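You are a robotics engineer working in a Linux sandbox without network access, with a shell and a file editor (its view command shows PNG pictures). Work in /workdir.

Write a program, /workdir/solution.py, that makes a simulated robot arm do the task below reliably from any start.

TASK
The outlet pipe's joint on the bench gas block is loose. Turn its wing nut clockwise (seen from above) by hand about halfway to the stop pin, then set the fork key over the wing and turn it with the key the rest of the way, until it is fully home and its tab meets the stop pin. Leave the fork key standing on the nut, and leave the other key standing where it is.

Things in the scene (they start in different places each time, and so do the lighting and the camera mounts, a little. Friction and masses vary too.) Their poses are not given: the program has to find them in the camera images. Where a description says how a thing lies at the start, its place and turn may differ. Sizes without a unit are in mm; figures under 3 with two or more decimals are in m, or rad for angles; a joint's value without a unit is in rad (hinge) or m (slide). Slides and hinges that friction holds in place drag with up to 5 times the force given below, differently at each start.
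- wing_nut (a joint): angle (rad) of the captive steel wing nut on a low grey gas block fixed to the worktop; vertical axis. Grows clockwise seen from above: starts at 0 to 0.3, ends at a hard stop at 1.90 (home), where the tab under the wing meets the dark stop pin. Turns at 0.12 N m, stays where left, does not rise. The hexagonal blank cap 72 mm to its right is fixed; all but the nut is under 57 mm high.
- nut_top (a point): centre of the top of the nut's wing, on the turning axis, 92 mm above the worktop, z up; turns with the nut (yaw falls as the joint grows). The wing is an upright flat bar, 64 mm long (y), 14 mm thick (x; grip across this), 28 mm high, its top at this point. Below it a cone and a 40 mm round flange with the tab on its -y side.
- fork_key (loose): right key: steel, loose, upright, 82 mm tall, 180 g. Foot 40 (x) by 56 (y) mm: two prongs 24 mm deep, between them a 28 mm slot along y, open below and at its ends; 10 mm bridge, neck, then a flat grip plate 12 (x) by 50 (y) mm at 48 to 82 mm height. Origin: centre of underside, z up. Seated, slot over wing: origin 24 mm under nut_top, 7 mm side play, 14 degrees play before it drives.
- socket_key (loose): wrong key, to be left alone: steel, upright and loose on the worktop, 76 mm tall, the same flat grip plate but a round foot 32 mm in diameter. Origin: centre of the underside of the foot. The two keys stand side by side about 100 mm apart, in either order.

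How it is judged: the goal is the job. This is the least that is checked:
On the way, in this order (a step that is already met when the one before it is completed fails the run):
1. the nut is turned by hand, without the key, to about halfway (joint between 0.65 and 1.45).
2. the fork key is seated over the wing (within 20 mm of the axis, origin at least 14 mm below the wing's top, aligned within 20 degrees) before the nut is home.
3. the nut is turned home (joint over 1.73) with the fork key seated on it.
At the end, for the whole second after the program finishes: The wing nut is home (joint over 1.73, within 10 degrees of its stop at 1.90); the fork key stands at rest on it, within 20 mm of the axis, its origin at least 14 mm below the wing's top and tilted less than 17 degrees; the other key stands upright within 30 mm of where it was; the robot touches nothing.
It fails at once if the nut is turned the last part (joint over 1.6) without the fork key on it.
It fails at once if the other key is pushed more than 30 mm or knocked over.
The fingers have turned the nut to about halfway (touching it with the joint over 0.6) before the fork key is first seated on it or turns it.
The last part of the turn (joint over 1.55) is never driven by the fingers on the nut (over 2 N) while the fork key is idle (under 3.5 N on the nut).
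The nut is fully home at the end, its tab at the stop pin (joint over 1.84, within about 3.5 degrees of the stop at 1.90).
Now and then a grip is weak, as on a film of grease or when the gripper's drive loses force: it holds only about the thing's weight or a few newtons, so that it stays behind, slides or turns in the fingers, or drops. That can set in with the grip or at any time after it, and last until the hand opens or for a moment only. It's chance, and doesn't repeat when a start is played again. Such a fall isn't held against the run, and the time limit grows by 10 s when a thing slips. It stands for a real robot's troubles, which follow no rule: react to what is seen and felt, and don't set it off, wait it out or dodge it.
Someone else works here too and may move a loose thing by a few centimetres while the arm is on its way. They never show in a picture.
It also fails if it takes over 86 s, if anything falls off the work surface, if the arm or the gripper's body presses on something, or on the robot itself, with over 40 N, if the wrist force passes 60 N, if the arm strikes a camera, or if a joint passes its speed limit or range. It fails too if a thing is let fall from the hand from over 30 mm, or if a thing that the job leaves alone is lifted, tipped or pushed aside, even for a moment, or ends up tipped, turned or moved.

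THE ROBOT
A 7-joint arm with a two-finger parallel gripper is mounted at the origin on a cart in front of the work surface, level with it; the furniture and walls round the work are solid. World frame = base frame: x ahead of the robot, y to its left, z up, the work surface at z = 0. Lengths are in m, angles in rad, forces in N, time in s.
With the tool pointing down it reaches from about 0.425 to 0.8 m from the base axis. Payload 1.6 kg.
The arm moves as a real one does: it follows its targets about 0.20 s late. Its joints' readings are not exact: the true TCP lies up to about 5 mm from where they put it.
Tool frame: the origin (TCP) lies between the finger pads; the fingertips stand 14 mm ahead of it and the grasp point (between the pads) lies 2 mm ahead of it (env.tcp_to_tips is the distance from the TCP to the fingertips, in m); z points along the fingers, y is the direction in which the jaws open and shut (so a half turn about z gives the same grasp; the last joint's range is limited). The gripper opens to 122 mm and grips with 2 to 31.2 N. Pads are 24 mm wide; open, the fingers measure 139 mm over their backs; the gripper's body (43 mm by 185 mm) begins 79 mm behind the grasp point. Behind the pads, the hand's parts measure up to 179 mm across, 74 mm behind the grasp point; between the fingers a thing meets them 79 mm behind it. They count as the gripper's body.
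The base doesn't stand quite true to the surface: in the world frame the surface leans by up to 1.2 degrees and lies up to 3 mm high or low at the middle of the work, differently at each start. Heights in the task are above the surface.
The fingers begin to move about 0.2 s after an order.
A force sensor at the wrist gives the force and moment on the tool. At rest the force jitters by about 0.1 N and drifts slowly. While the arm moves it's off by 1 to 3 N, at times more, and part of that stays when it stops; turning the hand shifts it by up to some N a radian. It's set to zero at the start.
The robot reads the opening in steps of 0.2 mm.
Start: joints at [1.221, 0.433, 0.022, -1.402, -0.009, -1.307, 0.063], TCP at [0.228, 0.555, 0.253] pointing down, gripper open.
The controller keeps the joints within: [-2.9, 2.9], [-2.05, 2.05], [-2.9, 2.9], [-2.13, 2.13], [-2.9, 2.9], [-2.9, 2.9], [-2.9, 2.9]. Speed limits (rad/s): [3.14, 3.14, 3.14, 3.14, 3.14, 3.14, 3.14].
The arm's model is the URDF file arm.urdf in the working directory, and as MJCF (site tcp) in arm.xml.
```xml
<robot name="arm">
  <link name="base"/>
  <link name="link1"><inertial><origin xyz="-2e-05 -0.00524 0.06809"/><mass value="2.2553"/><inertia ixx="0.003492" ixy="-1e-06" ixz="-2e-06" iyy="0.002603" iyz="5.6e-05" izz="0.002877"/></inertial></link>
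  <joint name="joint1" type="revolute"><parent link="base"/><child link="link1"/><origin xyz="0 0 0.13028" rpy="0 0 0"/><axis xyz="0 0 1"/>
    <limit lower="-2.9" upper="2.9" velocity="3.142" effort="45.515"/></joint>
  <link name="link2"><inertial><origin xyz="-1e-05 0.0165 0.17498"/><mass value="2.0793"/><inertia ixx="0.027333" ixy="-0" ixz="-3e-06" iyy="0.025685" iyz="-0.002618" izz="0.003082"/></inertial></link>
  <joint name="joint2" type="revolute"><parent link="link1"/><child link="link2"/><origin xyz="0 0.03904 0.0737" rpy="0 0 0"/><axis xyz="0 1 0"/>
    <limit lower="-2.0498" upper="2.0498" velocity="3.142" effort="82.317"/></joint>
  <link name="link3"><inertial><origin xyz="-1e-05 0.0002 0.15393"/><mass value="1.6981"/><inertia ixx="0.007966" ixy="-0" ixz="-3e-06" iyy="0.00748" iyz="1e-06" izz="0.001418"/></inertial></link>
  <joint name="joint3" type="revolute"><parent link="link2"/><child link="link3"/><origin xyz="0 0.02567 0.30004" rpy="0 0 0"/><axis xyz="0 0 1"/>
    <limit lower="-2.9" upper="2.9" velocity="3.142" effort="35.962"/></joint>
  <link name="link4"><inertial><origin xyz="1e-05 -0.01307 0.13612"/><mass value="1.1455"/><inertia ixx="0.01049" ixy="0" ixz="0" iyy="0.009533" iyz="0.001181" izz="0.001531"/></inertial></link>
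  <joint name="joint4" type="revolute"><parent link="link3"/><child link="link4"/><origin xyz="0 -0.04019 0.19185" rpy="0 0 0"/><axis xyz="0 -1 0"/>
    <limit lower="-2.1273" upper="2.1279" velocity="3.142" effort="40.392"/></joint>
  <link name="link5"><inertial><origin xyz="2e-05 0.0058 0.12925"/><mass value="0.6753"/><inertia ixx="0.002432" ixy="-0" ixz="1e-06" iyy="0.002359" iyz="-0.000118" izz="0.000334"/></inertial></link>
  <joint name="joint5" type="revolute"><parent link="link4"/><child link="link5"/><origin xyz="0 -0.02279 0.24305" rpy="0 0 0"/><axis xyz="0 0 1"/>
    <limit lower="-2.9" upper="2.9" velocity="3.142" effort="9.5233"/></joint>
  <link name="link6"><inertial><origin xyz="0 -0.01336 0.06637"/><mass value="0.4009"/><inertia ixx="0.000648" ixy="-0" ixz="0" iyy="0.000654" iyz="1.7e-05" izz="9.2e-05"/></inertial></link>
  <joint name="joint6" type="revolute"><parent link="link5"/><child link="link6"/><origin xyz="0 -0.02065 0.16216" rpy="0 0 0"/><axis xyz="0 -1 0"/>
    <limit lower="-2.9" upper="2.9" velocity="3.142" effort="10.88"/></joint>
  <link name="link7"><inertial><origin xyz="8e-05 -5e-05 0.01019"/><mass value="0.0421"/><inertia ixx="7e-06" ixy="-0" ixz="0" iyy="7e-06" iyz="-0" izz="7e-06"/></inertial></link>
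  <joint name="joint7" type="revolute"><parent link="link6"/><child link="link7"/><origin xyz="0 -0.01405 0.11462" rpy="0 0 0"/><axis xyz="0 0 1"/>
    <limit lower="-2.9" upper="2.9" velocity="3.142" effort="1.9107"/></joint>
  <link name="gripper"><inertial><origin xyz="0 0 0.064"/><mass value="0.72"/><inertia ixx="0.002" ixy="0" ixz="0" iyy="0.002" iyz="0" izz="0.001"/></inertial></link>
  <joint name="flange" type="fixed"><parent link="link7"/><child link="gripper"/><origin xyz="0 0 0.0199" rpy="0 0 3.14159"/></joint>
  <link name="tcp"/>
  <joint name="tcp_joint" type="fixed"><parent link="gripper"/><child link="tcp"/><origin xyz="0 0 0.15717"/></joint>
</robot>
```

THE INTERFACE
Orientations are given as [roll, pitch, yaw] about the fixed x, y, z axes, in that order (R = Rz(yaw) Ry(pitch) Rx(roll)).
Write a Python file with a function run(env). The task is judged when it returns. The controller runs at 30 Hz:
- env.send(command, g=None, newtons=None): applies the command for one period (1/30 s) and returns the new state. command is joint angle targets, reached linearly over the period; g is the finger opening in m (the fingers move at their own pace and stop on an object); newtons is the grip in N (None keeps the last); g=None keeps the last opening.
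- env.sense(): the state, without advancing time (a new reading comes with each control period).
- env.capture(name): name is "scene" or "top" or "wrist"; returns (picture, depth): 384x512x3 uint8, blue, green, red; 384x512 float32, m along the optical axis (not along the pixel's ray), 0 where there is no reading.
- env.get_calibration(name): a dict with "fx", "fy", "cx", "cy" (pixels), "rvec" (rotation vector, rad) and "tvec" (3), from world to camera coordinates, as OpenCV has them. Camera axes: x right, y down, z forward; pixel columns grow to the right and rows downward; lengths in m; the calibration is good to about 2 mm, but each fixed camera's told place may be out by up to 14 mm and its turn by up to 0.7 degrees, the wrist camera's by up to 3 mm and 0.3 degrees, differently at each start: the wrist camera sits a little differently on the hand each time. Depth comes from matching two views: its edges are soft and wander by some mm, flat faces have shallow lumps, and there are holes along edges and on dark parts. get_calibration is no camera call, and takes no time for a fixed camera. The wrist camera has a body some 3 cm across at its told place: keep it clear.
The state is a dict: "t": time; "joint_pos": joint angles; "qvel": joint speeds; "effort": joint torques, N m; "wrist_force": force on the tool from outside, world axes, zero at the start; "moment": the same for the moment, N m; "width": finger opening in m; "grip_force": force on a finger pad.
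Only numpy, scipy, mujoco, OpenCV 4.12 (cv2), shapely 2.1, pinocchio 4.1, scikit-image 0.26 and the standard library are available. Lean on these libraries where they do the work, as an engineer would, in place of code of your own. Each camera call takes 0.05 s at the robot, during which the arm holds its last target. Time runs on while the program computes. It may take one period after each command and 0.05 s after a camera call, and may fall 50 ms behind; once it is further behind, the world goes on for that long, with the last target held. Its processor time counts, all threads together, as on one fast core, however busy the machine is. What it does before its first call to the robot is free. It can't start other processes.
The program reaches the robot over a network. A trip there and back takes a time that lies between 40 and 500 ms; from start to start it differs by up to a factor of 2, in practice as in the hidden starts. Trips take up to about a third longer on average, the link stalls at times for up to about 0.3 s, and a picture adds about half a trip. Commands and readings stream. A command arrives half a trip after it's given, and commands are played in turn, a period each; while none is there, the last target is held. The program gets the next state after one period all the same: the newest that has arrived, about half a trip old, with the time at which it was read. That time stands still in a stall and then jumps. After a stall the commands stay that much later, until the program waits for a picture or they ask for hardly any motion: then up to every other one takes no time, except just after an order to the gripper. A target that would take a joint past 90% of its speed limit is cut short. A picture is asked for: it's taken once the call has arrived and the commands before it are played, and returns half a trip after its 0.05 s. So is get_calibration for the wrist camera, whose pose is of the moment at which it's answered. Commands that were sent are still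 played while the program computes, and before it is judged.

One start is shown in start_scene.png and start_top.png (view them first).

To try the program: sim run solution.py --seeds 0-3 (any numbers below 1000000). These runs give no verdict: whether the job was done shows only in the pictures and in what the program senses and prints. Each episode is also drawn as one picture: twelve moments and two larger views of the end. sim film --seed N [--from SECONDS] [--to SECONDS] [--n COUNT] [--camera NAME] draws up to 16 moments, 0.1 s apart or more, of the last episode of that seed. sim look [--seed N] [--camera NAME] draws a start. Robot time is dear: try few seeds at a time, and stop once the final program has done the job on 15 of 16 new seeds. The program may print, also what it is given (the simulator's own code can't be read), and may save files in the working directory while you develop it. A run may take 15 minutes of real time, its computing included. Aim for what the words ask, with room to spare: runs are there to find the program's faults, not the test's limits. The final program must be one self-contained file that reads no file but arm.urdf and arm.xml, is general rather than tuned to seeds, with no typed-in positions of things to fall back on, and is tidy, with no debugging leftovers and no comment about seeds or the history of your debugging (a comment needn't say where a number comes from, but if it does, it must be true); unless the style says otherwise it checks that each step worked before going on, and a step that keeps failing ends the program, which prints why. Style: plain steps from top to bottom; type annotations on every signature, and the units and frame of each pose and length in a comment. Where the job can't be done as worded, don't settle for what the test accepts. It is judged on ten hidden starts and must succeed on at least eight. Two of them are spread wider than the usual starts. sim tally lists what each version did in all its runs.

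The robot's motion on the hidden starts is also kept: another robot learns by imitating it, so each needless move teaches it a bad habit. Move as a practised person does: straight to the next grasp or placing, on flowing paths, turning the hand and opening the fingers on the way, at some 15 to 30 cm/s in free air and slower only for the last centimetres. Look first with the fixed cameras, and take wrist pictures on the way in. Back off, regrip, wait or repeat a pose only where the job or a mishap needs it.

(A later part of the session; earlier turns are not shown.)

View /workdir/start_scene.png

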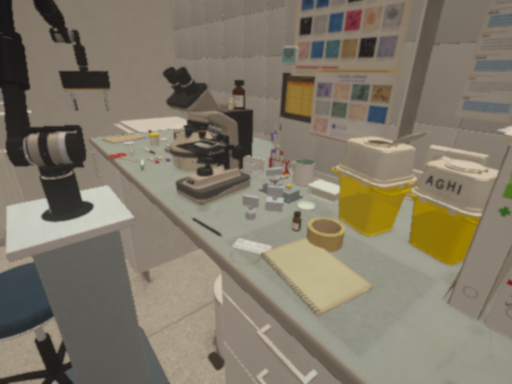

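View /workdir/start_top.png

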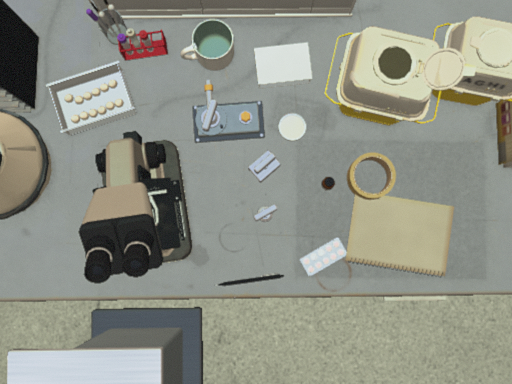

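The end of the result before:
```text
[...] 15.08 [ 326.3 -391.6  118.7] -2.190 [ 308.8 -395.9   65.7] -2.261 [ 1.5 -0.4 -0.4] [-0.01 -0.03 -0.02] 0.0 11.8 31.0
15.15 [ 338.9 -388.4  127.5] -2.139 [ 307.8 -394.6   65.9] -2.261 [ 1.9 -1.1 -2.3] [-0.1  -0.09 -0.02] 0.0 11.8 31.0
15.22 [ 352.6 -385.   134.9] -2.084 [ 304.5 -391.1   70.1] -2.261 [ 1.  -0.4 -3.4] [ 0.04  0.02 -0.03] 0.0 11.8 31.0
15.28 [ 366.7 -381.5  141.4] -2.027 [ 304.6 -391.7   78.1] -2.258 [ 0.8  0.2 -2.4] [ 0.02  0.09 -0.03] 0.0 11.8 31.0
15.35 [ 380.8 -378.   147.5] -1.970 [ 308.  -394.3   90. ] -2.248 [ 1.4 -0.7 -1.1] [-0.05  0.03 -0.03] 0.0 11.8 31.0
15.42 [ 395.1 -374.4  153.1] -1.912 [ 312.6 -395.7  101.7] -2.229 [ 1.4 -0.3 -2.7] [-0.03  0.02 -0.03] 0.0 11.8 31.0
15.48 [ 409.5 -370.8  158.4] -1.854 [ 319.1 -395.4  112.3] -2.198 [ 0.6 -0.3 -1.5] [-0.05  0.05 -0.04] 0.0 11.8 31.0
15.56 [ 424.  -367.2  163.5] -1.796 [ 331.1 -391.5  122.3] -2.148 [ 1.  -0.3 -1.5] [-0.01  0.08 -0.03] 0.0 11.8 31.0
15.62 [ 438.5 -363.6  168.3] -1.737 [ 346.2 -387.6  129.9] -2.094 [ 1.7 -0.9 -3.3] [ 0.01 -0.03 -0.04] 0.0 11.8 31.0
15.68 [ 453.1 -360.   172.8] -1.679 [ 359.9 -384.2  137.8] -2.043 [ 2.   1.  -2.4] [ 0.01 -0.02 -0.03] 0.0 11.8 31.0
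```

```bash
cd /workdir && cat -n solution.py | sed -n 1,400p
```

```bash
cd /workdir && cat -n solution.py | sed -n 400,800p
```

```bash
cd /workdir && cat rec.py an.py off.py off3.py; ls; ls data | head -150 | tr '\n' ' '
```

```text
     1	"""Turn the gas block's wing nut halfway by hand, then home with the fork key.
     2	
     3	Units are m, rad, N and s. Unless a comment says otherwise, positions are in the world (base)
     4	frame and heights are above the worktop. A pose is [x, y, z, yaw] of the TCP with the fingers
     5	pointing down; yaw is the heading of the tool's x axis, along the pads and towards the camera.
     6	"""
     7	import itertools
     8	from dataclasses import dataclass, replace
     9	from typing import Any, Callable
    10	
    11	import cv2
    12	import mujoco
    13	import numpy as np
    14	from scipy import ndimage
    15	from scipy.interpolate import BPoly
    16	from scipy.spatial.transform import Rotation
    17	from scipy.stats import siegelslopes
    18	
    19	# The parts: sizes and heights above the worktop in m; joint angles in rad, clockwise from above.
    20	WING_TOP, WING_LENGTH, WING_THICKNESS = 0.092, 0.064, 0.014
    21	KEY_TOP, PLATE_LENGTH, PLATE_THICKNESS = 0.082, 0.050, 0.012
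    22	SLOT_DEPTH, FOOT_TOP = 0.024, 0.034
    23	SEATED_KEY_TOP = WING_TOP - SLOT_DEPTH + KEY_TOP
    24	FLANGE_LEVEL, BLOCK_TOP = 0.043, 0.032  # typical heights close beside the wing, and further out
    25	CAP_DISTANCE = 0.072        # from the nut's axis to the blank cap
    26	HALFWAY, HOME = 1.02, 1.90
    27	KEY_PLAY = 0.24             # how far the seated key turns before it drives the wing
    28	MAX_DRAG = 0.6              # the most that the nut takes to turn (N m)
    29	CAP_JOINT = 1.425           # joint angle at which the wing points at the blank cap
    30	
    31	# The hand (m, N).
    32	PAD_HALF_WIDTH = 0.012
    33	OPENING = 0.046
    34	GRIP, FIRM_GRIP = 31.0, 20.0     # ordered, and the least that counts as a good grip
    35	WING_GRIP_DEPTH = 0.009     # TCP below the top of the wing
    36	KEY_GRIP_DEPTH = 0.015      # TCP below the top of the key
    37	LOOK_HEIGHT = 0.055         # TCP above a bar's top for a wrist picture
    38	LOOK_SETBACK = 0.022        # TCP short of the bar, so that the fingers don't hide it
    39	HOVER = 0.020               # carried key's foot above the wing before it is lowered
    40	TAKE_UP = 0.002             # upward order that loads the joints' friction, so that a lift starts straight
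    41	BUMP_FORCE, TOUCH_FORCE = 25.0, 10.0     # that stop a move in free air, and one over a part
    42	
    43	# Spheres [x, y, z, radius] round the hand and round a carried key's foot (m, tool frame).
    44	HAND_SPHERES = np.array(
    45	    [[0, y, z, 0.016] for y in (-0.026, 0.026) for z in (0, -0.04)]
    46	    + [[0, y, z, 0.026] for y in np.linspace(-0.07, 0.07, 5) for z in (-0.095, -0.135)]
    47	    + [[0.08, 0.009, -0.137, 0.025], [0, 0, -0.2, 0.04], [0, 0, -0.29, 0.065]])
    48	HAND_AND_KEY_SPHERES = np.vstack([HAND_SPHERES, [[x, 0, 0.048, 0.026] for x in (-0.012, 0.012)]])
    49	
    50	TOP_BLUR, WRIST_BLUR = 0.018, 0.007     # how far each camera's depth rounds off a thin top (m)
    51	END_BIAS = 0.0013           # a bar's centre seems this much nearer the wrist camera than it is (m)
    52	RATE = 30                   # commands per s
    53	FREE_SPEED = 0.27           # m/s
    54	TURN_SPEED = 0.75           # rad/s
    55	WRIST_GIVE = 0.09           # wind-up of the wrist and pads under load (rad per N m)
    56	METRES_PER_RAD = 0.15       # weight of the hand's turn in a path's length
    57	TRIES = 4
    58	UP = np.array([0.0, 0.0, 1.0, 0.0])     # pose step of 1 m upwards
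    59	
    60	State = dict[str, Any]
    61	
    62	
    63	class JobFailed(Exception):
    64	    """The job can't go on."""
    65	
    66	
    67	class Mishap(Exception):
    68	    """A step went wrong in a way that looking and gripping again can mend."""
    69	
    70	    def __init__(self, reason: str, left_at: np.ndarray | None = None) -> None:
    71	        super().__init__(reason)
    72	        self.left_at = left_at      # pose at which the part was left, if the hand has moved on since
    73	
    74	
    75	def heading(yaw: float) -> np.ndarray:
    76	    """Level unit vector [x, y] at this yaw."""
    77	    return np.array([np.cos(yaw), np.sin(yaw)])
    78	
    79	
    80	def nearest_yaw(yaw: float, reference: float) -> float:
    81	    """The yaw, give or take half turns, that is closest to the reference."""
    82	    return reference + (yaw - reference + np.pi / 2) % np.pi - np.pi / 2
    83	
    84	
    85	def transform(frame: np.ndarray, points: np.ndarray) -> np.ndarray:
    86	    """Apply a 4x4 rigid transform to points (..., 3)."""
    87	    return points @ frame[:3, :3].T + frame[:3, 3]
    88	
    89	
    90	# ---------------------------------------------------------------- seeing
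    91	
    92	@dataclass
    93	class Bar:
    94	    """An upright flat bar: the nut's wing or a key's grip plate."""
    95	    top: np.ndarray         # centre of its top face (m, world)
    96	    yaw: float              # heading of its long side (rad, world)
    97	
    98	
    99	@dataclass
   100	class View:
   101	    """A depth picture, pixel by pixel."""
   102	    points: np.ndarray      # rows x columns x 3 (m, world)
   103	    height: np.ndarray      # above the worktop (m), NaN where the hand hides the scene
   104	
   105	
   106	def camera_frame(calibration: dict[str, Any]) -> np.ndarray:
   107	    """4x4 transform from camera to world."""
   108	    to_camera = np.eye(4)
   109	    to_camera[:3, :3] = Rotation.from_rotvec(np.ravel(calibration["rvec"])).as_matrix()
   110	    to_camera[:3, 3] = np.ravel(calibration["tvec"])
   111	    return np.linalg.inv(to_camera)
   112	
   113	
   114	def back_project(depth: np.ndarray, calibration: dict[str, Any]) -> np.ndarray:
   115	    """Each pixel's point (m, camera frame); a hole takes the nearest reading's depth."""
   116	    nearest = ndimage.distance_transform_edt(depth <= 0, return_distances=False, return_indices=True)
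   117	    depth = depth[tuple(nearest)]
   118	    rows, columns = np.indices(depth.shape)
   119	    return np.dstack([(columns - calibration["cx"]) / calibration["fx"] * depth,
   120	                      (rows - calibration["cy"]) / calibration["fy"] * depth, depth])
   121	
   122	
   123	def level(points: np.ndarray) -> View:
   124	    """Fit the worktop's plane to a picture's points (m, world) and measure heights from it."""
   125	    low = points[::4, ::4].reshape(-1, 3)
   126	    low = low[(np.abs(low[:, 2]) < 0.04) & (low[:, 0] > 0.2)]
   127	    if len(low) < 200:
   128	        raise JobFailed("the worktop is not in view")
   129	    design = np.c_[low[:, :2], np.ones(len(low))]
   130	    plane = np.array([0.0, 0.0, np.median(low[:, 2])])
   131	    for tolerance in (0.015, 0.008, 0.005, 0.004, 0.003):
   132	        inside = np.abs(low[:, 2] - design @ plane) < tolerance
   133	        plane = np.linalg.lstsq(design[inside], low[inside, 2], rcond=None)[0]
   134	    return View(points, points[..., 2] - points[..., :2] @ plane[:2] - plane[2])
   135	
   136	
   137	def outline(xy: np.ndarray) -> tuple[np.ndarray, float, float, float]:
   138	    """Centre (m), yaw (rad), length and thickness (m) of the rectangle that the points fill."""
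   139	    cells = np.unique(np.round(xy, 3), axis=0)
   140	    variance, axes = np.linalg.eigh(np.cov(cells.T))
   141	    thickness, length = np.sqrt(12 * np.abs(variance))
   142	    return cells.mean(axis=0), float(np.arctan2(axes[1, 1], axes[0, 1])), length, thickness
   143	
   144	
   145	def percentile(values: np.ndarray, rank: float) -> float:
   146	    """Percentile of the values that are numbers, 0 if there are none."""
   147	    values = values[np.isfinite(values)]
   148	    return float(np.percentile(values, rank)) if len(values) else 0.0
   149	
   150	
   151	def find_bars(view: View, height: float, length: float, blur: float) -> list[Bar]:
   152	    """Bars of this height and length (m); blur (m) is how far the depth may round off a top."""
   153	    bars = []
   154	    labels, _ = ndimage.label(view.height > height - 0.022)
   155	    for label, box in enumerate(ndimage.find_objects(labels), start=1):
   156	        blob = labels[box] == label
   157	        if blob.sum() < 30:
   158	            continue
   159	        top = percentile(view.height[box][blob], 90)
   160	        if not height - blur - 0.002 < top < height + 0.008:
   161	            continue
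   162	        face = view.points[box][blob & (view.height[box] > top - blur)]
   163	        if len(face) < 20:
   164	            continue
   165	        centre, yaw, seen_length, thickness = outline(face[:, :2])
   166	        if not (length - 0.008 - blur < seen_length < length + 0.008 and thickness < 0.022):
   167	            continue
   168	        bars.append(Bar(np.r_[centre, percentile(face[:, 2], 75)], yaw))
   169	    return bars
   170	
   171	
   172	def heights_beside(view: View, bar: Bar, along: tuple[float, float], across: tuple[float, float]) -> np.ndarray:
   173	    """Median heights (m), lowest first, of the four patches at these distances (m) from a bar's centre."""
   174	    offset = view.points[..., :2] - bar.top[:2]
   175	    u, v = offset @ heading(bar.yaw), offset @ heading(bar.yaw + np.pi / 2)
   176	    zone = ((np.abs(u) > along[0]) & (np.abs(u) < along[1]) & (np.abs(v) > across[0]) & (np.abs(v) < across[1])
   177	            & np.isfinite(view.height))
   178	    quadrant = 2 * (u[zone] > 0) + (v[zone] > 0)
   179	    return np.sort([np.median(view.height[zone][quadrant == index]) for index in np.unique(quadrant)] or [np.inf])
   180	
   181	
   182	def best_fit(bars: list[Bar], misfit: Callable[[Bar], float]) -> Bar | None:
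   183	    """The bar within the arm's reach that has the least misfit (m), if that is small."""
   184	    bars = [bar for bar in bars if 0.35 < np.hypot(*bar.top[:2]) < 0.82]
   185	    misfits = [misfit(bar) for bar in bars]
   186	    return bars[int(np.argmin(misfits))] if bars and min(misfits) < 0.02 else None
   187	
   188	
   189	def find_wing(view: View, blur: float) -> Bar | None:
   190	    """The bar of the wing's size that has the flange close beside it and the block beyond."""
   191	    def misfit(bar: Bar) -> float:
   192	        flange = heights_beside(view, bar, (0.0, 0.02), (0.012, 0.024))
   193	        block = heights_beside(view, bar, (0.0, 0.025), (0.027, 0.035))[-2:]
   194	        return np.abs(flange - FLANGE_LEVEL).mean() + np.abs(block - BLOCK_TOP).mean()
   195	    return best_fit(find_bars(view, WING_TOP, WING_LENGTH, blur), misfit)
   196	
   197	
   198	def find_fork(view: View, blur: float) -> Bar | None:
   199	    """The grip plate that has the fork's square foot under its corners and the worktop beyond."""
   200	    def misfit(bar: Bar) -> float:
   201	        foot = heights_beside(view, bar, (0.010, 0.025), (0.011, 0.019))
   202	        worktop = heights_beside(view, bar, (0.0, 0.025), (0.027, 0.035))[:3]
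   203	        return np.abs(foot - FOOT_TOP).mean() + np.abs(worktop).mean()
   204	    return best_fit(find_bars(view, KEY_TOP, PLATE_LENGTH, blur), misfit)
   205	
   206	
   207	def find_seated_key(view: View, wing: Bar) -> Bar | None:
   208	    """The fork key's plate, if the key stands on the wing (wrist view)."""
   209	    return best_fit(find_bars(view, SEATED_KEY_TOP, PLATE_LENGTH, WRIST_BLUR),
   210	                    lambda bar: float(np.linalg.norm(bar.top[:2] - wing.top[:2])))
   211	
   212	
   213	def find_zero_yaw(view: View, wing: Bar) -> float:
   214	    """The wing's yaw (rad, world) at joint 0, from where the blank cap is seen."""
   215	    offset = view.points[..., :2] - wing.top[:2]
   216	    sides = [np.linalg.norm(offset - CAP_DISTANCE * heading(wing.yaw + 0.15 - CAP_JOINT + side), axis=2) < 0.028
   217	             for side in (0.0, np.pi)]
   218	    side = max(sides, key=lambda mask: percentile(view.height[mask], 50))
   219	    cap = side & (view.height > percentile(view.height[side], 97) - 0.003)
   220	    centre = outline(offset[cap])[0] if cap.sum() > 50 else np.zeros(2)
   221	    if abs(np.linalg.norm(centre) - CAP_DISTANCE) > 0.006:
   222	        raise JobFailed("the blank cap is not beside the nut")
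   223	    return nearest_yaw(np.arctan2(centre[1], centre[0]) + CAP_JOINT, wing.yaw)
   224	
   225	
   226	# ---------------------------------------------------------------- planning
   227	
   228	class Clutter:
   229	    """Distance to the things on the bench, each taken as solid down to the worktop."""
   230	    CELL = 0.01                             # m
   231	    CORNER = np.array([0.1, -0.75, 0.0])    # of the grid (m, world)
   232	    SHAPE = (75, 105, 62)                   # cells along x, y and z
   233	
   234	    def __init__(self, view: View, leave_out: np.ndarray) -> None:
   235	        """Map the view, without the key that stands at leave_out (m, world)."""
   236	        xy, height = view.points[..., :2].reshape(-1, 2), view.height.ravel()
   237	        cells = np.round((xy - self.CORNER[:2]) / self.CELL).astype(int)
   238	        is_key = (np.linalg.norm(xy - leave_out[:2], axis=1) < 0.04) & (height < KEY_TOP + 0.01)
   239	        use = np.all((cells >= 0) & (cells < self.SHAPE[:2]), axis=1) & (height > 0.02) & ~is_key
   240	        tops = np.full(self.SHAPE[:2], -1.0)
   241	        np.maximum.at(tops, tuple(cells[use].T), height[use])
   242	        free = np.arange(self.SHAPE[2]) * self.CELL > tops[..., None] + self.CELL / 2
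   243	        self.distance = ndimage.distance_transform_edt(free, sampling=self.CELL)
   244	        self.shift = np.zeros(3)    # from the top camera's idea of a place to the arm's (m)
   245	
   246	    def clearance(self, poses: np.ndarray, spheres: np.ndarray) -> np.ndarray:
   247	        """The gap (m) between the clutter and the spheres (tool frame) at each pose."""
   248	        cos, sin = np.cos(poses[..., 3:]), np.sin(poses[..., 3:])
   249	        x, y, z, radius = spheres.T
   250	        offsets = np.stack(np.broadcast_arrays(cos * x + sin * y, sin * x - cos * y, -z), axis=-1)
   251	        cells = (poses[..., None, :3] + offsets - self.shift - self.CORNER) / self.CELL
   252	        distance = ndimage.map_coordinates(self.distance, np.moveaxis(cells, -1, 0), order=1, mode="nearest")
   253	        return (distance - radius).min(axis=-1)
   254	
   255	
   256	def curve(controls: list[np.ndarray] | np.ndarray, count: int = 100) -> np.ndarray:
   257	    """Poses along the Bezier curve with these control poses."""
   258	    return BPoly(np.asarray(controls)[:, None], [0, 1])(np.linspace(0, 1, count))
   259	
   260	
   261	def plan_arc(clutter: Clutter, start: np.ndarray, goal: np.ndarray, rise: float,
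   262	             spheres: np.ndarray, margin: float) -> np.ndarray:
   263	    """A short path that first rises straight up (m) and keeps the margin (m) where it can."""
   264	    clear = start + rise * UP
   265	    span = np.linalg.norm((goal - clear)[:3])
   266	    arches = span * np.array([0.0, 0.15, 0.3, 0.45, 0.6])
   267	    options = np.array([[clear, clear + early * (goal - clear) + first * UP,
   268	                         clear + late * (goal - clear) + second * UP, goal]
   269	                        for early, late, first, second in itertools.product(
   270	                            (0.0,) if rise else (0.0, 0.3), (0.7, 1.0), arches + rise, arches)])
   271	    paths = curve(options.swapaxes(0, 1), 30)
   272	    steps = np.linalg.norm(np.diff(paths[..., :3], axis=0), axis=-1)
   273	    crowding = np.maximum(0.0, 1 - clutter.clearance(paths[1:], spheres) / margin)
   274	    best = np.argmin((steps * (1 + 15 * crowding ** 2)).sum(axis=0))
   275	    return np.vstack([start, curve(options[best])])
   276	
   277	
   278	def pace(path: np.ndarray, speed: float, end_speed: float, end_length: float) -> np.ndarray:
   279	    """One pose per period along a path, easing in and out, slower over its end (m/s, m)."""
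   280	    steps = np.linalg.norm(np.diff(path, axis=0) * [1, 1, 1, METRES_PER_RAD], axis=1)
   281	    along = np.r_[0.0, np.cumsum(steps)]
   282	    marks = [0.0]
   283	    while marks[-1] < along[-1]:
   284	        to_slow_part = max(0.0, along[-1] - end_length - marks[-1])
   285	        marks.append(marks[-1] + min(speed, np.sqrt(end_speed ** 2 + 0.8 * to_slow_part)) / RATE)
   286	    poses = np.stack([np.interp(marks, along, column) for column in path.T], axis=1)
   287	    window = np.hanning(13)
   288	    padded = np.pad(poses, ((5, 6), (0, 0)), mode="edge")
   289	    return ndimage.convolve1d(padded, window / window.sum(), axis=0, mode="nearest")
   290	
   291	
   292	# ---------------------------------------------------------------- the robot
   293	
   294	class Robot:
   295	    """The arm, its hand and its wrist camera."""
   296	
   297	    def __init__(self, env: Any) -> None:
   298	        self.env = env
   299	        self.model = mujoco.MjModel.from_xml_path("arm.xml")
   300	        self.data = mujoco.MjData(self.model)
   301	        self.lens = env.get_calibration("wrist")
   302	        self.state: State = env.sense()
   303	        self.joints = np.array(self.state["joint_pos"])     # last ordered (rad)
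   304	        self.pose = self.measured_pose()                    # last ordered
   305	        self.mount = np.linalg.inv(self.tool_frame(self.joints)) @ camera_frame(self.lens)  # camera to tool
   306	        self.opening = float(self.state["width"])           # last ordered (m)
   307	        self.newtons = GRIP                                 # last ordered (N)
   308	        self.rest_torque = 0.0                              # read before the fingers last closed (N m)
   309	        self.held: float | None = None                      # thickness of the bar in the fingers (m)
   310	
   311	    def tool_frame(self, joints: np.ndarray) -> np.ndarray:
   312	        """4x4 transform from tool to world at these joint angles."""
   313	        self.data.qpos[:] = joints
   314	        mujoco.mj_kinematics(self.model, self.data)
   315	        frame = np.eye(4)
   316	        frame[:3, :3], frame[:3, 3] = self.data.site_xmat[0].reshape(3, 3), self.data.site_xpos[0]
   317	        return frame
   318	
   319	    def measured_pose(self) -> np.ndarray:
   320	        """The pose at the newest joint reading, its yaw within half a turn of the arm's heading."""
   321	        frame = self.tool_frame(self.state["joint_pos"])
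   322	        arm = self.state["joint_pos"][0]
   323	        yaw = arm + (np.arctan2(frame[1, 0], frame[0, 0]) - arm + np.pi) % (2 * np.pi) - np.pi
   324	        return np.r_[frame[:3, 3], yaw]
   325	
   326	    def torque(self) -> float:
   327	        """How hard the held part resists a clockwise turn (N m)."""
   328	        return float(self.state["moment"][2]) - self.rest_torque
   329	
   330	    def solve(self, pose: np.ndarray) -> np.ndarray:
   331	        """Joint angles for a pose close to the last one; joint 3 stays, which keeps the elbow up."""
   332	        joints, moving = self.joints.copy(), [0, 1, 3, 4, 5, 6]
   333	        attitude = Rotation.from_euler("xyz", [np.pi, 0, pose[3]]).as_matrix()
   334	        jacobian = np.zeros((6, 7))
   335	        for _ in range(3):
   336	            frame = self.tool_frame(joints)
   337	            mujoco.mj_comPos(self.model, self.data)
   338	            mujoco.mj_jacSite(self.model, self.data, jacobian[:3], jacobian[3:], 0)
   339	            error = np.r_[pose[:3] - frame[:3, 3], Rotation.from_matrix(attitude @ frame[:3, :3].T).as_rotvec()]
   340	            joints[moving] += np.linalg.solve(jacobian[:, moving], error)
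   341	        if np.linalg.norm(error) > 0.001 or np.any(np.abs(joints) > self.model.jnt_range[:, 1] - 0.005):
   342	            raise JobFailed(f"the pose {np.round(pose, 3)} is out of the arm's reach")
   343	        return joints
   344	
   345	    def step(self, pose: np.ndarray) -> None:
   346	        """Order a pose for one period."""
   347	        self.joints, self.pose = self.solve(pose), pose.copy()
   348	        self.state = self.env.send(self.joints, self.opening, self.newtons)
   349	
   350	    def hold(self, seconds: float) -> None:
   351	        """Keep the pose."""
   352	        for _ in range(round(seconds * RATE)):
   353	            self.step(self.pose)
   354	
   355	    def shift_to(self, pose: np.ndarray, seconds: float) -> None:
   356	        """Go straight to a pose close by, in this time."""
   357	        for between in np.linspace(self.pose, pose, round(seconds * RATE) + 1)[1:]:
   358	            self.step(between)
   359	
   360	    def grip_fault(self) -> str | None:
   361	        """What has gone wrong with the held bar, if anything."""
   362	        if self.held is not None and self.state["width"] < self.held - 0.004:
   363	            return "the part slipped out of the fingers"
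   364	        if self.held is not None and self.state["width"] > self.held + 0.004:
   365	            return "the part turned in the fingers"
   366	        return None
   367	
   368	    def move(self, path: np.ndarray, speed: float = FREE_SPEED, end_speed: float = 0.1, end_length: float = 0.0,
   369	             force_limit: float = BUMP_FORCE, until: Callable[[], bool] = lambda: False) -> bool:
   370	        """Follow a path (speeds in m/s, length in m); False if until() cut it short.
   371	
   372	        A bump (N) or a lost grip stops the arm and raises a Mishap.
   373	        """
   374	        rest = np.array(self.state["wrist_force"])
   375	        for pose in pace(path, speed, end_speed, end_length):
   376	            stride = pose - self.pose
   377	            self.step(pose)
   378	            if until():
   379	                return False
   380	            bumped = np.linalg.norm(self.state["wrist_force"] - rest) > force_limit
   381	            fault = "the hand bumped into something" if bumped else self.grip_fault()
   382	            if fault:
   383	                where = self.measured_pose()
   384	                if bumped or stride[2] < -np.linalg.norm(stride[:2]):
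   385	                    self.shift_to(where - 3 * stride, 0.13)
   386	                else:
   387	                    for share in np.linspace(0.85, 0.0, 6):
   388	                        self.step(self.pose + share * stride)
   389	                raise Mishap(fault, where)
   390	        return True
   391	
   392	    def twist(self, axis: np.ndarray, yaw: float, end_speed: float, end_angle: float = 0.0,
   393	              until: Callable[[], bool] = lambda: False) -> np.ndarray:
   394	        """Turn the held bar about an upright axis (m, world) until the hand has this yaw.
   395	
   396	        The last end_angle (rad) goes at end_speed (rad/s). The hand gives way sideways to
   397	        what it holds. until() may end the turn early. Returns the torques (N m) felt on the way.
   398	        """
   399	        path = np.array([self.pose, np.r_[self.pose[:3], yaw]])
   400	        yaws = pace(path, *METRES_PER_RAD * np.array([TURN_SPEED, end_speed, end_angle]))[:, 3]
```

```text
   400	        yaws = pace(path, *METRES_PER_RAD * np.array([TURN_SPEED, end_speed, end_angle]))[:, 3]
   401	        centre, arm = axis[:2].copy(), complex(*(self.pose[:2] - axis[:2]))
   402	        torques = []
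   403	        for ordered_yaw in np.r_[yaws, np.full(5, yaw)]:
   404	            centre += 1.5 * (self.measured_pose() - self.pose)[:2] / RATE
   405	            swung = arm * np.exp(1j * (ordered_yaw - path[0, 3]))
   406	            self.step(np.r_[centre + [swung.real, swung.imag], self.pose[2], ordered_yaw])
   407	            torques.append(self.torque())
   408	            if until():
   409	                break
   410	            if self.grip_fault() or self.state["grip_force"] < FIRM_GRIP:
   411	                # Keep the grip as weak as it is: snapping shut on a skewed bar would whip the wrist.
   412	                self.newtons = float(np.clip(self.state["grip_force"], 2.0, GRIP))
   413	                fault = self.grip_fault() or "the grip went weak"
   414	                self.shift_to(np.r_[self.pose[:3], self.measured_pose()[3]], 0.4)
   415	                raise Mishap(fault)
   416	        return np.array(torques)
   417	
   418	    def grip(self, thickness: float) -> None:
   419	        """Close the fingers on a bar of this thickness (m) and check that they hold it firmly."""
   420	        self.opening, self.newtons = 0.0, GRIP
   421	        self.rest_torque = float(self.state["moment"][2])
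   422	        deadline = self.state["t"] + 2.0
   423	        while self.state["t"] < deadline:
   424	            self.step(self.pose)
   425	            if self.state["width"] < thickness + 0.002:
   426	                deadline = min(deadline, self.state["t"] + 0.2)
   427	                if self.state["width"] > thickness - 0.002 and self.state["grip_force"] > FIRM_GRIP:
   428	                    self.held = thickness
   429	                    return
   430	        raise Mishap(f"poor grip ({self.state['width'] * 1000:.1f} mm, {self.state['grip_force']:.0f} N)")
   431	
   432	    def release(self) -> None:
   433	        """Open the fingers, and give them the head start they need before the arm moves."""
   434	        self.held, self.opening = None, OPENING
   435	        self.hold(0.13)
   436	
   437	    def release_fully(self) -> None:
   438	        """Open the fingers and wait until they are open, as a part may be caught between them."""
   439	        self.release()
   440	        for _ in range(2 * RATE):
   441	            if self.state["width"] > OPENING - 0.015:
   442	                return
   443	            self.step(self.pose)
   444	        raise JobFailed("the fingers do not open")
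   445	
   446	    def shoot(self) -> np.ndarray:
   447	        """Take a wrist picture as the arm arrives, and return its points (m, tool frame)."""
   448	        self.hold(0.2)
   449	        for _ in range(RATE):
   450	            # What is left of this gap closes while the request for the picture is on its way.
   451	            if np.linalg.norm((self.measured_pose() - self.pose)[:3]) < 0.012:
   452	                break
   453	            self.step(self.pose)
   454	        depth = self.env.capture("wrist")[1]
   455	        self.state = self.env.sense()
   456	        return transform(self.mount, back_project(depth, self.lens))
   457	
   458	    def trim_mount(self, points: np.ndarray) -> np.ndarray:
   459	        """Correct the camera's place by the open pads in a picture; return its corrected points."""
   460	        x, y, z = np.moveaxis(points, -1, 0)
   461	        at_pads = (z > -0.03) & (z < 0.005) & (np.abs(x) < 0.03) & (np.abs(y) < self.state["width"] / 2 + 0.02)
   462	        left, right = at_pads & (y > 0), at_pads & (y < 0)
   463	        error = np.array([percentile(x[at_pads], 90) - PAD_HALF_WIDTH,
   464	                          (percentile(y[left], 5) + percentile(y[right], 95)) / 2, 0.0])
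   465	        if np.linalg.norm(error) > 0.006:
   466	            raise JobFailed("the wrist camera does not see the fingers where they should be")
   467	        self.mount[:3, 3] -= error
   468	        return points - error
   469	
   470	    def view(self, points: np.ndarray) -> View:
   471	        """The scene in the picture just taken (points in m, tool frame), without the hand."""
   472	        view = level(transform(self.tool_frame(self.state["joint_pos"]), points))
   473	        hand = cv2.dilate((points[..., 2] < 0.022).astype(np.uint8), np.ones((7, 7), np.uint8))
   474	        view.height[hand > 0] = np.nan
   475	        return view
   476	
   477	
   478	# ---------------------------------------------------------------- the job's steps
   479	
   480	
   481	@dataclass
   482	class Nut:
   483	    """What is known of the wing nut."""
   484	    wing: Bar
   485	    zero_yaw: float         # the wing's yaw at joint 0 (rad, world)
   486	    drag: float = MAX_DRAG  # torque that turns it (N m)
   487	
   488	    def joint(self, yaw: float) -> float:
   489	        """The joint angle (rad) at which the wing has this yaw."""
   490	        return self.zero_yaw - yaw
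   491	
   492	
   493	def go_above(robot: Robot, clutter: Clutter, bar: Bar, clear_of: float, margin: float = 0.025) -> None:
   494	    """Lift the fingertips over the level clear_of (m, world), and go on to look at a bar."""
   495	    goal = np.r_[bar.top[:2] - LOOK_SETBACK * heading(bar.yaw), bar.top[2] + LOOK_HEIGHT, bar.yaw]
   496	    rise = max(0.0, clear_of + robot.env.tcp_to_tips + 0.007 - robot.pose[2])
   497	    robot.opening = OPENING
   498	    robot.move(plan_arc(clutter, robot.pose, goal, rise, HAND_SPHERES, margin))
   499	
   500	
   501	def swoop(start: np.ndarray, goal: np.ndarray) -> np.ndarray:
   502	    """A path down to a pose that lines up early and ends straight down."""
   503	    drop = start[2] - goal[2]
   504	    return curve([start, goal + 0.9 * drop * UP, goal + 0.65 * drop * UP, goal])
   505	
   506	
   507	def reach_over(robot: Robot, bar: Bar, depth: float) -> None:
   508	    """Lower the open fingers round a bar until the TCP is this deep (m) under its top."""
   509	    robot.move(swoop(robot.pose, np.r_[bar.top, bar.yaw] - depth * UP),
   510	               speed=0.15, end_speed=0.05, end_length=0.025, force_limit=TOUCH_FORCE)
   511	
   512	
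   513	def survey(env: Any) -> tuple[Bar, Bar, Clutter]:
   514	    """Find the wing, the fork key's plate and the clutter with the top camera."""
   515	    calibration = env.get_calibration("top")
   516	    for _ in range(TRIES):
   517	        view = level(transform(camera_frame(calibration), back_project(env.capture("top")[1], calibration)))
   518	        wing, fork = find_wing(view, TOP_BLUR), find_fork(view, TOP_BLUR)
   519	        if wing and fork:
   520	            wing.top[2], fork.top[2] = WING_TOP, KEY_TOP
   521	            # Of the two ways to hold the wing, take the one that leaves the wrist room to turn.
   522	            wing.yaw = nearest_yaw(wing.yaw, np.arctan2(wing.top[1], wing.top[0]) + 0.6)
   523	            return wing, fork, Clutter(view, fork.top)
   524	    raise JobFailed("the top camera does not show both the wing nut and the fork key")
   525	
   526	
   527	def facing_camera(robot: Robot, bar: Bar) -> Bar:
   528	    """A bar from a wrist picture, its yaw the one nearest the hand's and its centre corrected."""
   529	    yaw = nearest_yaw(bar.yaw, robot.pose[3])
   530	    return Bar(bar.top - np.r_[END_BIAS * heading(yaw), 0.0], yaw)
   531	
   532	
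   533	def see_wing(robot: Robot, view: View) -> Bar:
   534	    """The wing in a wrist view."""
   535	    wing = find_wing(view, WRIST_BLUR)
   536	    if wing is None:
   537	        raise JobFailed("the wrist camera does not show the wing")
   538	    return facing_camera(robot, wing)
   539	
   540	
   541	def approach_nut(robot: Robot, clutter: Clutter, rough_wing: Bar) -> Nut:
   542	    """Fly to the nut, measure it from close by, and line the top camera's map up with it."""
   543	    go_above(robot, clutter, rough_wing, clear_of=0.0, margin=0.07)
   544	    view = robot.view(robot.trim_mount(robot.shoot()))
   545	    wing = see_wing(robot, view)
   546	    clutter.shift = wing.top - rough_wing.top
   547	    return Nut(wing, find_zero_yaw(view, wing))
   548	
   549	
   550	def recheck_wing(robot: Robot, clutter: Clutter, nut: Nut, yaw: float) -> None:
   551	    """Look at the wing again, with the hand at this yaw."""
   552	    go_above(robot, clutter, replace(nut.wing, yaw=yaw), clear_of=nut.wing.top[2])
   553	    nut.wing = see_wing(robot, robot.view(robot.shoot()))
   554	
   555	
   556	def turn_by_hand(robot: Robot, clutter: Clutter, nut: Nut) -> None:
   557	    """Grip the wing and turn it halfway. Ends with the fingers open."""
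   558	    halfway_yaw = nut.zero_yaw - HALFWAY
   559	    for _ in range(TRIES):
   560	        try:
   561	            reach_over(robot, nut.wing, WING_GRIP_DEPTH)
   562	            robot.grip(WING_THICKNESS)
   563	            torques = robot.twist(nut.wing.top, halfway_yaw, end_speed=0.4)
   564	            if robot.state["width"] > WING_THICKNESS + 0.0015:
   565	                raise Mishap("the wing lags behind the fingers")
   566	            if nut.wing.yaw - halfway_yaw > 0.6:    # far enough for steady readings
   567	                nut.drag = percentile(torques, 90)
   568	            nut.wing.yaw = halfway_yaw + WRIST_GIVE * nut.drag
   569	            robot.shift_to(np.r_[robot.pose[:3], nut.wing.yaw], 0.17)   # takes the load off
   570	            robot.release()
   571	            return
   572	        except Mishap as mishap:
   573	            print(f"Turning by hand: {mishap}; looking again.")
   574	        robot.release_fully()
   575	        recheck_wing(robot, clutter, nut, robot.pose[3])
   576	        if nut.joint(nut.wing.yaw) > HALFWAY - 0.15:
   577	            return
   578	    raise JobFailed("the fingers could not turn the nut halfway")
   579	
   580	
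   581	def approach_key(robot: Robot, clutter: Clutter, nut: Nut, expected: Bar) -> tuple[Bar, bool]:
   582	    """Go above the fork key; return its plate and whether the key stands on the nut."""
   583	    clear_of = max(nut.wing.top[2], expected.top[2])
   584	    for _ in range(TRIES):
   585	        go_above(robot, clutter, replace(expected, yaw=nearest_yaw(expected.yaw, nut.wing.yaw)), clear_of)
   586	        view = robot.view(robot.shoot())
   587	        seated = find_seated_key(view, nut.wing)
   588	        plate = seated or find_fork(view, WRIST_BLUR)
   589	        if plate is None:
   590	            expected = replace(expected, top=expected.top + [0.0, 0.0, 0.05])    # for a wider view
   591	            continue
   592	        plate = facing_camera(robot, plate)
   593	        if np.linalg.norm(plate.top - expected.top) < 0.055 and abs(plate.yaw - robot.pose[3]) < 0.6:
   594	            return plate, seated is not None
   595	        expected, clear_of = plate, max(clear_of, plate.top[2])
   596	    raise JobFailed("the fork key is not standing anywhere in view")
   597	
   598	
   599	def see_held_key(points: np.ndarray) -> tuple[float, float, float]:
   600	    """From a picture's points: x and z of the held plate's top centre (m, tool frame), and its tilt (rad)."""
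   601	    x, y, z = np.moveaxis(points, -1, 0)
   602	    between_pads = (np.abs(y) < 0.003) & (np.abs(x) < 0.05) & (z > -0.04) & (z < 0.016)
   603	    x, z = x[between_pads], z[between_pads]
   604	    middle = np.abs(x) < 0.012
   605	    if middle.sum() < 60:
   606	        raise Mishap("the key is not upright in the fingers")
   607	    slope, offset = siegelslopes(z[middle][::4], x[middle][::4])
   608	    face = x[np.abs(z - offset - slope * x) < 0.003]
   609	    if abs(slope) > 0.4:
   610	        raise Mishap("the key is not upright in the fingers")
   611	    centre = float(np.mean(np.percentile(face, [2, 98])))
   612	    return centre, offset + slope * centre, float(np.arctan(slope))
   613	
   614	
   615	def put_back(robot: Robot, clutter: Clutter, place: np.ndarray) -> None:
   616	    """Stand the held key where it was gripped (pose), feeling for the worktop, and let go."""
   617	    robot.move(plan_arc(clutter, robot.pose, place + 0.04 * UP, 0.03, HAND_AND_KEY_SPHERES, 0.025))
   618	    rest = robot.state["wrist_force"][2]
   619	    if not robot.move(np.array([robot.pose, place]), speed=0.02,
   620	                      until=lambda: robot.state["wrist_force"][2] > rest + 5.0):
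   621	        robot.shift_to(robot.measured_pose(), 0.13)
   622	    robot.release_fully()
   623	
   624	
   625	def seat_key(robot: Robot, clutter: Clutter, nut: Nut) -> None:
   626	    """Carry the gripped key to the nut and lower its slot over the wing."""
   627	    pick = robot.pose.copy()
   628	    key_top = np.r_[nut.wing.top, nut.wing.yaw] + (KEY_TOP - SLOT_DEPTH) * UP   # when seated
   629	    hover = key_top + (SLOT_DEPTH + HOVER - KEY_GRIP_DEPTH) * UP
   630	    try:
   631	        # A grip that weakens as the lift begins is given up while the key is still low.
   632	        lifted = robot.move(plan_arc(clutter, pick, hover, 0.035, HAND_AND_KEY_SPHERES, 0.025),
   633	                            until=lambda: robot.state["grip_force"] < FIRM_GRIP and robot.pose[2] < pick[2] + 0.022)
   634	        if lifted:
   635	            along, down, tilt = see_held_key(robot.shoot())
   636	            along -= (KEY_TOP - SLOT_DEPTH) * np.sin(tilt)      # from the plate's top to the slot
   637	            goal = key_top + np.r_[-along * heading(nut.wing.yaw), down + 0.001 + 0.025 * abs(tilt), 0.0]
   638	            robot.move(swoop(robot.pose, goal), speed=0.1, end_speed=0.03, end_length=SLOT_DEPTH + 0.004,
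   639	                       force_limit=TOUCH_FORCE)
   640	    except Mishap as mishap:
   641	        if robot.grip_fault():
   642	            raise
   643	        put_back(robot, clutter, pick)
   644	        recheck_wing(robot, clutter, nut, nut.wing.yaw)
   645	        raise Mishap(f"{mishap}, so the key was put back", pick) from mishap
   646	    if not lifted:
   647	        robot.shift_to(pick, 0.3)
   648	        robot.hold(0.2)
   649	        raise Mishap("the grip went weak")
   650	    if abs(tilt) > 0.12:
   651	        raise Mishap("the key hangs askew in the fingers")
   652	
   653	
   654	def turn_home(robot: Robot, nut: Nut) -> None:
   655	    """Turn the seated key until the stop is felt where it should be, then take the load off."""
   656	    home_yaw = nut.zero_yaw - HOME - KEY_PLAY      # of the key, with the tab at the pin
   657	
   658	    def at_stop() -> bool:
   659	        return robot.torque() > nut.drag + 0.15 and robot.measured_pose()[3] < home_yaw + 0.08
   660	
   661	    robot.twist(nut.wing.top, home_yaw - 0.18, end_speed=0.08, end_angle=0.21, until=at_stop)
   662	    felt, stop_yaw = at_stop(), robot.measured_pose()[3]
   663	    robot.shift_to(np.r_[robot.pose[:3], stop_yaw + 0.06], 0.27)
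   664	    if not felt:
   665	        raise Mishap("the stop was not felt")
   666	    print(f"Stop felt at joint {nut.joint(stop_yaw) - KEY_PLAY:.2f} rad.")
   667	
   668	
   669	def turn_with_key(robot: Robot, clutter: Clutter, nut: Nut, plate: Bar) -> None:
   670	    """Fetch the fork key, seat it, turn the nut home, and check that the key is left standing."""
   671	    for _ in range(TRIES):
   672	        plate, seated = approach_key(robot, clutter, nut, plate)
   673	        try:
   674	            reach_over(robot, plate, KEY_GRIP_DEPTH)
   675	            if seated:
   676	                robot.grip(PLATE_THICKNESS)
   677	                robot.shift_to(np.r_[nut.wing.top[:2], robot.pose[2:]], 0.4)    # centres it on the axis
   678	            else:
   679	                robot.step(robot.pose + TAKE_UP * UP)
   680	                robot.grip(PLATE_THICKNESS)
   681	                seat_key(robot, clutter, nut)
   682	            turn_home(robot, nut)
   683	            robot.release()
   684	            robot.move(np.array([robot.pose, robot.pose + (KEY_GRIP_DEPTH + LOOK_HEIGHT) * UP]))
   685	            left = find_seated_key(robot.view(robot.shoot()), nut.wing)
   686	            if left is None or np.linalg.norm((left.top - nut.wing.top)[:2]) > 0.014:
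   687	                raise Mishap("the key is not standing squarely on the nut")
   688	            return
   689	        except Mishap as mishap:
   690	            print(f"Turning with the key: {mishap}; looking again.")
   691	            left_at = robot.measured_pose() if mishap.left_at is None else mishap.left_at
   692	        robot.release_fully()
   693	        on_nut = np.linalg.norm(left_at[:2] - nut.wing.top[:2]) < 0.03
   694	        plate = Bar(np.r_[left_at[:2], SEATED_KEY_TOP if on_nut else KEY_TOP], left_at[3])
   695	    raise JobFailed("the key could not turn the nut home")
   696	
   697	
   698	def run(env: Any) -> None:
   699	    """Do the job, or print why it could not be done."""
   700	    try:
   701	        robot = Robot(env)
   702	        rough_wing, rough_plate, clutter = survey(env)
   703	        nut = approach_nut(robot, clutter, rough_wing)
   704	        turn_by_hand(robot, clutter, nut)
   705	        turn_with_key(robot, clutter, nut, replace(rough_plate, top=rough_plate.top + clutter.shift))
   706	        print("Done: the nut is home and the fork key stands on it.")
   707	    except (JobFailed, Mishap) as failure:
   708	        print(f"Stopped: {failure}.")
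```

```text
import sys,pickle,numpy as np
sys.path.insert(0,'/workdir')
import solution as S
class Rec:
    def __init__(s,env): s.e=env;s.tcp_to_tips=env.tcp_to_tips;s.log=[];s.pics=[];s.cal={};s.marks=[]
    def send(s,q,g=None,n=None):
        st=s.e.send(q,g,n);s.log.append((np.array(q),g,st));return st
    def sense(s): return s.e.sense()
    def capture(s,n):
        r=s.e.capture(n);s.pics.append((n,r,s.e.sense(),len(s.log)));return r
    def get_calibration(s,n):
        r=s.e.get_calibration(n);s.cal[n]=r;s.s0=getattr(s,'s0',None) or s.e.sense();return r
def run(env):
    r=Rec(env);old={}
    def wrap(n):
        f=old[n]=getattr(S,n)
        def g(*a,**k):
            s=env.sense()['t'];m=[n,s,len(r.log),None];r.marks.append(m);o=f(*a,**k);m[3]=repr(o)[:400];return o
        setattr(S,n,g)
    for n in ('approach_nut','turn_by_hand','approach_key','reach_over','seat_key','see_held_key','turn_home','find_seated_key'): wrap(n)
    try: S.run(r)
    finally:
        for n,f in old.items(): setattr(S,n,f)
        tag='%.5f'%abs(r.cal['top']['tvec'][0]);print('tag',tag,[(m[0],round(m[1],1)) for m in r.marks if not m[0].startswith(('see','find'))])
        pickle.dump(dict(log=r.log,pics=r.pics,cal=r.cal,marks=r.marks,s0=r.s0),open(f'data/r_{tag}.pkl','wb'))
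import sys,pickle,cv2,numpy as np,solution as S
np.set_printoptions(precision=2,suppress=True,linewidth=190)
def get(tag):
    d=pickle.load(open(f'data/r_{tag}.pkl','rb'))
    class E2:
        get_calibration=lambda s,n:d['cal'][n]
        sense=lambda s:d['s0']
    return d,S.Robot(E2())
def pose(r,q): r.state={'joint_pos':q};return r.measured_pose()
def trace(tag,t0,t1,k=2):
    d,r=get(tag)
    for q,g,st in d['log'][::k]:
        if t0<=st['t']<=t1:
            c=pose(r,q);m=pose(r,st['joint_pos'])
            print('%.2f'%st['t'],(c[:3]*1e3).round(1),'%.3f'%c[3],(m[:3]*1e3).round(1),'%.3f'%m[3],st['wrist_force'].round(1),st['moment'],g,'%.1f %.1f'%(st['width']*1e3,st['grip_force']))
import re,pickle,numpy as np,solution as S
np.set_printoptions(precision=3,suppress=True,linewidth=190)
T=dict(re.findall(r'seed (\d+): ran.*?printed:\s+([\d.]+)',open('data/g.txt').read(),re.S))
def load(s):
    im,c=pickle.load(open(f'data/t_{T[str(s)]}.pkl','rb'))
    class E:
        get_calibration=lambda s,n:c
        capture=lambda s,n:im
    return E()
if __name__=='__main__':
  for s in T:
    try: w,f,c=S.survey(load(s))
    except Exception as e: print(s,e);continue
    H=S.HAND_SPHERES[4:];low=np.r_[w.top,w.yaw]-.009*S.UP
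    n=c.clearance(np.linspace(low,low-[0,0,0,.9],9),H).min()
    k=[c.clearance(np.r_[f.top,S.nearest_yaw(f.yaw,-1.15)+a*np.pi/2]-.015*S.UP,H) for a in (0,1,-1)]
    print(s,w.top[:2],'%.2f'%w.yaw,f.top[:2],'%.2f'%S.nearest_yaw(f.yaw,-1.15),'nut %.3f'%n,'key',np.array(k),'<<<' if min(n,k[0])<.02 else '')
from off import *
from scipy.spatial.transform import Rotation as R
import cv2
H=S.HAND_SPHERES[4:]
def rolled(a):
    h=H.copy();h[:,:3]=R.from_euler('x',a).apply(H[:,:3]);return h
for s in T:
    w,f,c=S.survey(load(s))
    low=np.r_[w.top,w.yaw]-.009*S.UP;sw=np.linspace(low,low-[0,0,0,.9],10)
    fp=np.r_[f.top,S.nearest_yaw(f.yaw,-1.15)]-.015*S.UP
    kt=np.linspace(low+[0,0,.052,-.7],low+[0,0,.052,-2.2],14)
    n=c.clearance(sw,H).min();k=c.clearance(fp,H);t=c.clearance(kt,H).min()
    if n<.014 or t<.02: print(s,'NUT %.3f'%n,'skew',np.array([c.clearance(sw-[0,0,0,a],H).min() for a in (.6,.75,.87)]),'cross',np.array([c.clearance(sw[:8]+[0,0,0,a],H).min() for a in (1.57,-1.57)]),'roll',np.array([max(c.clearance(sw,rolled(g*a)).min() for g in (1,-1)) for a in (.1,.2,.3,.4)]),'keyturn %.3f crossturn %.3f'%(t,c.clearance(kt+[0,0,0,1.57],H).min()))
    if k<.014: print(s,'KEY %.3f'%k,'cross',np.array([c.clearance(fp+[0,0,0,a],H) for a in (1.57,-1.57)]),'roll',np.array([max(c.clearance(fp,rolled(g*a)) for g in (1,-1)) for a in (.1,.2,.3,.4)]),'crossturn %.3f'%c.clearance(kt+[0,0,0,1.57],H).min())
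e=load(110);cal=e.get_calibration(0);v=S.level(S.transform(S.camera_frame(cal),S.back_project(e.capture(0)[1],cal)))
P=v.points.reshape(-1,3);h=v.height.ravel()
for x in np.arange(.3,.62,.03):
    print('%.2f'%x,[round(float(np.percentile(P[k,1],1)),3) if (k:=(abs(P[:,0]-x)<.015)&(h>z)&(P[:,1]>-.27)&(P[:,1]<0)).any() else None for z in (.1,.14,.16,.18,.2,.22,.25,.3,.35)])
an.py
arm.urdf
arm.xml
data
grab.py
inj.py
lift.py
off.py
off3.py
pics
rec.py
solution.py
start_scene.png
start_top.png
g.txt r_0.33764.pkl r_0.35480.pkl t_0.312917.pkl t_0.322650.pkl t_0.323277.pkl t_0.339256.pkl t_0.340533.pkl t_0.341723.pkl t_0.342897.pkl t_0.343050.pkl t_0.343219.pkl t_0.345094.pkl t_0.346862.pkl t_0.347493.pkl t_0.347500.pkl t_0.347906.pkl t_0.348035.pkl t_0.348870.pkl t_0.350168.pkl t_0.350722.pkl t_0.351023.pkl t_0.354798.pkl t_0.355960.pkl t_0.357418.pkl t_0.357524.pkl t_0.357713.pkl t_0.358231.pkl t_0.358829.pkl t_0.359111.pkl t_0.360107.pkl t_0.362933.pkl t_0.363132.pkl t_0.363489.pkl t_0.364112.pkl t_0.364124.pkl t_0.365454.pkl t_0.366473.pkl t_0.367063.pkl t_0.367225.pkl t_0.367664.pkl t_0.368796.pkl t_0.369713.pkl t_0.369864.pkl t_0.371766.pkl t_0.371812.pkl t_0.372748.pkl t_0.372922.pkl t_0.374155.pkl t_0.374236.pkl t_0.375777.pkl t_0.376272.pkl t_0.376437.pkl t_0.377202.pkl t_0.377584.pkl t_0.378907.pkl t_0.379110.pkl t_0.379156.pkl t_0.379458.pkl t_0.379627.pkl t_0.379890.pkl t_0.379968.pkl t_0.380667.pkl t_0.381473.pkl t_0.381549.pkl t_0.381637.pkl t_0.382243.pkl t_0.382754.pkl t_0.383383.pkl t_0.385782.pkl t_0.386123.pkl t_0.388020.pkl t_0.388576.pkl t_0.389158.pkl t_0.389701.pkl t_0.390867.pkl t_0.392178.pkl t_0.394267.pkl t_0.395693.pkl t_0.399029.pkl t_0.399510.pkl t_0.401395.pkl t_0.406682.pkl
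```

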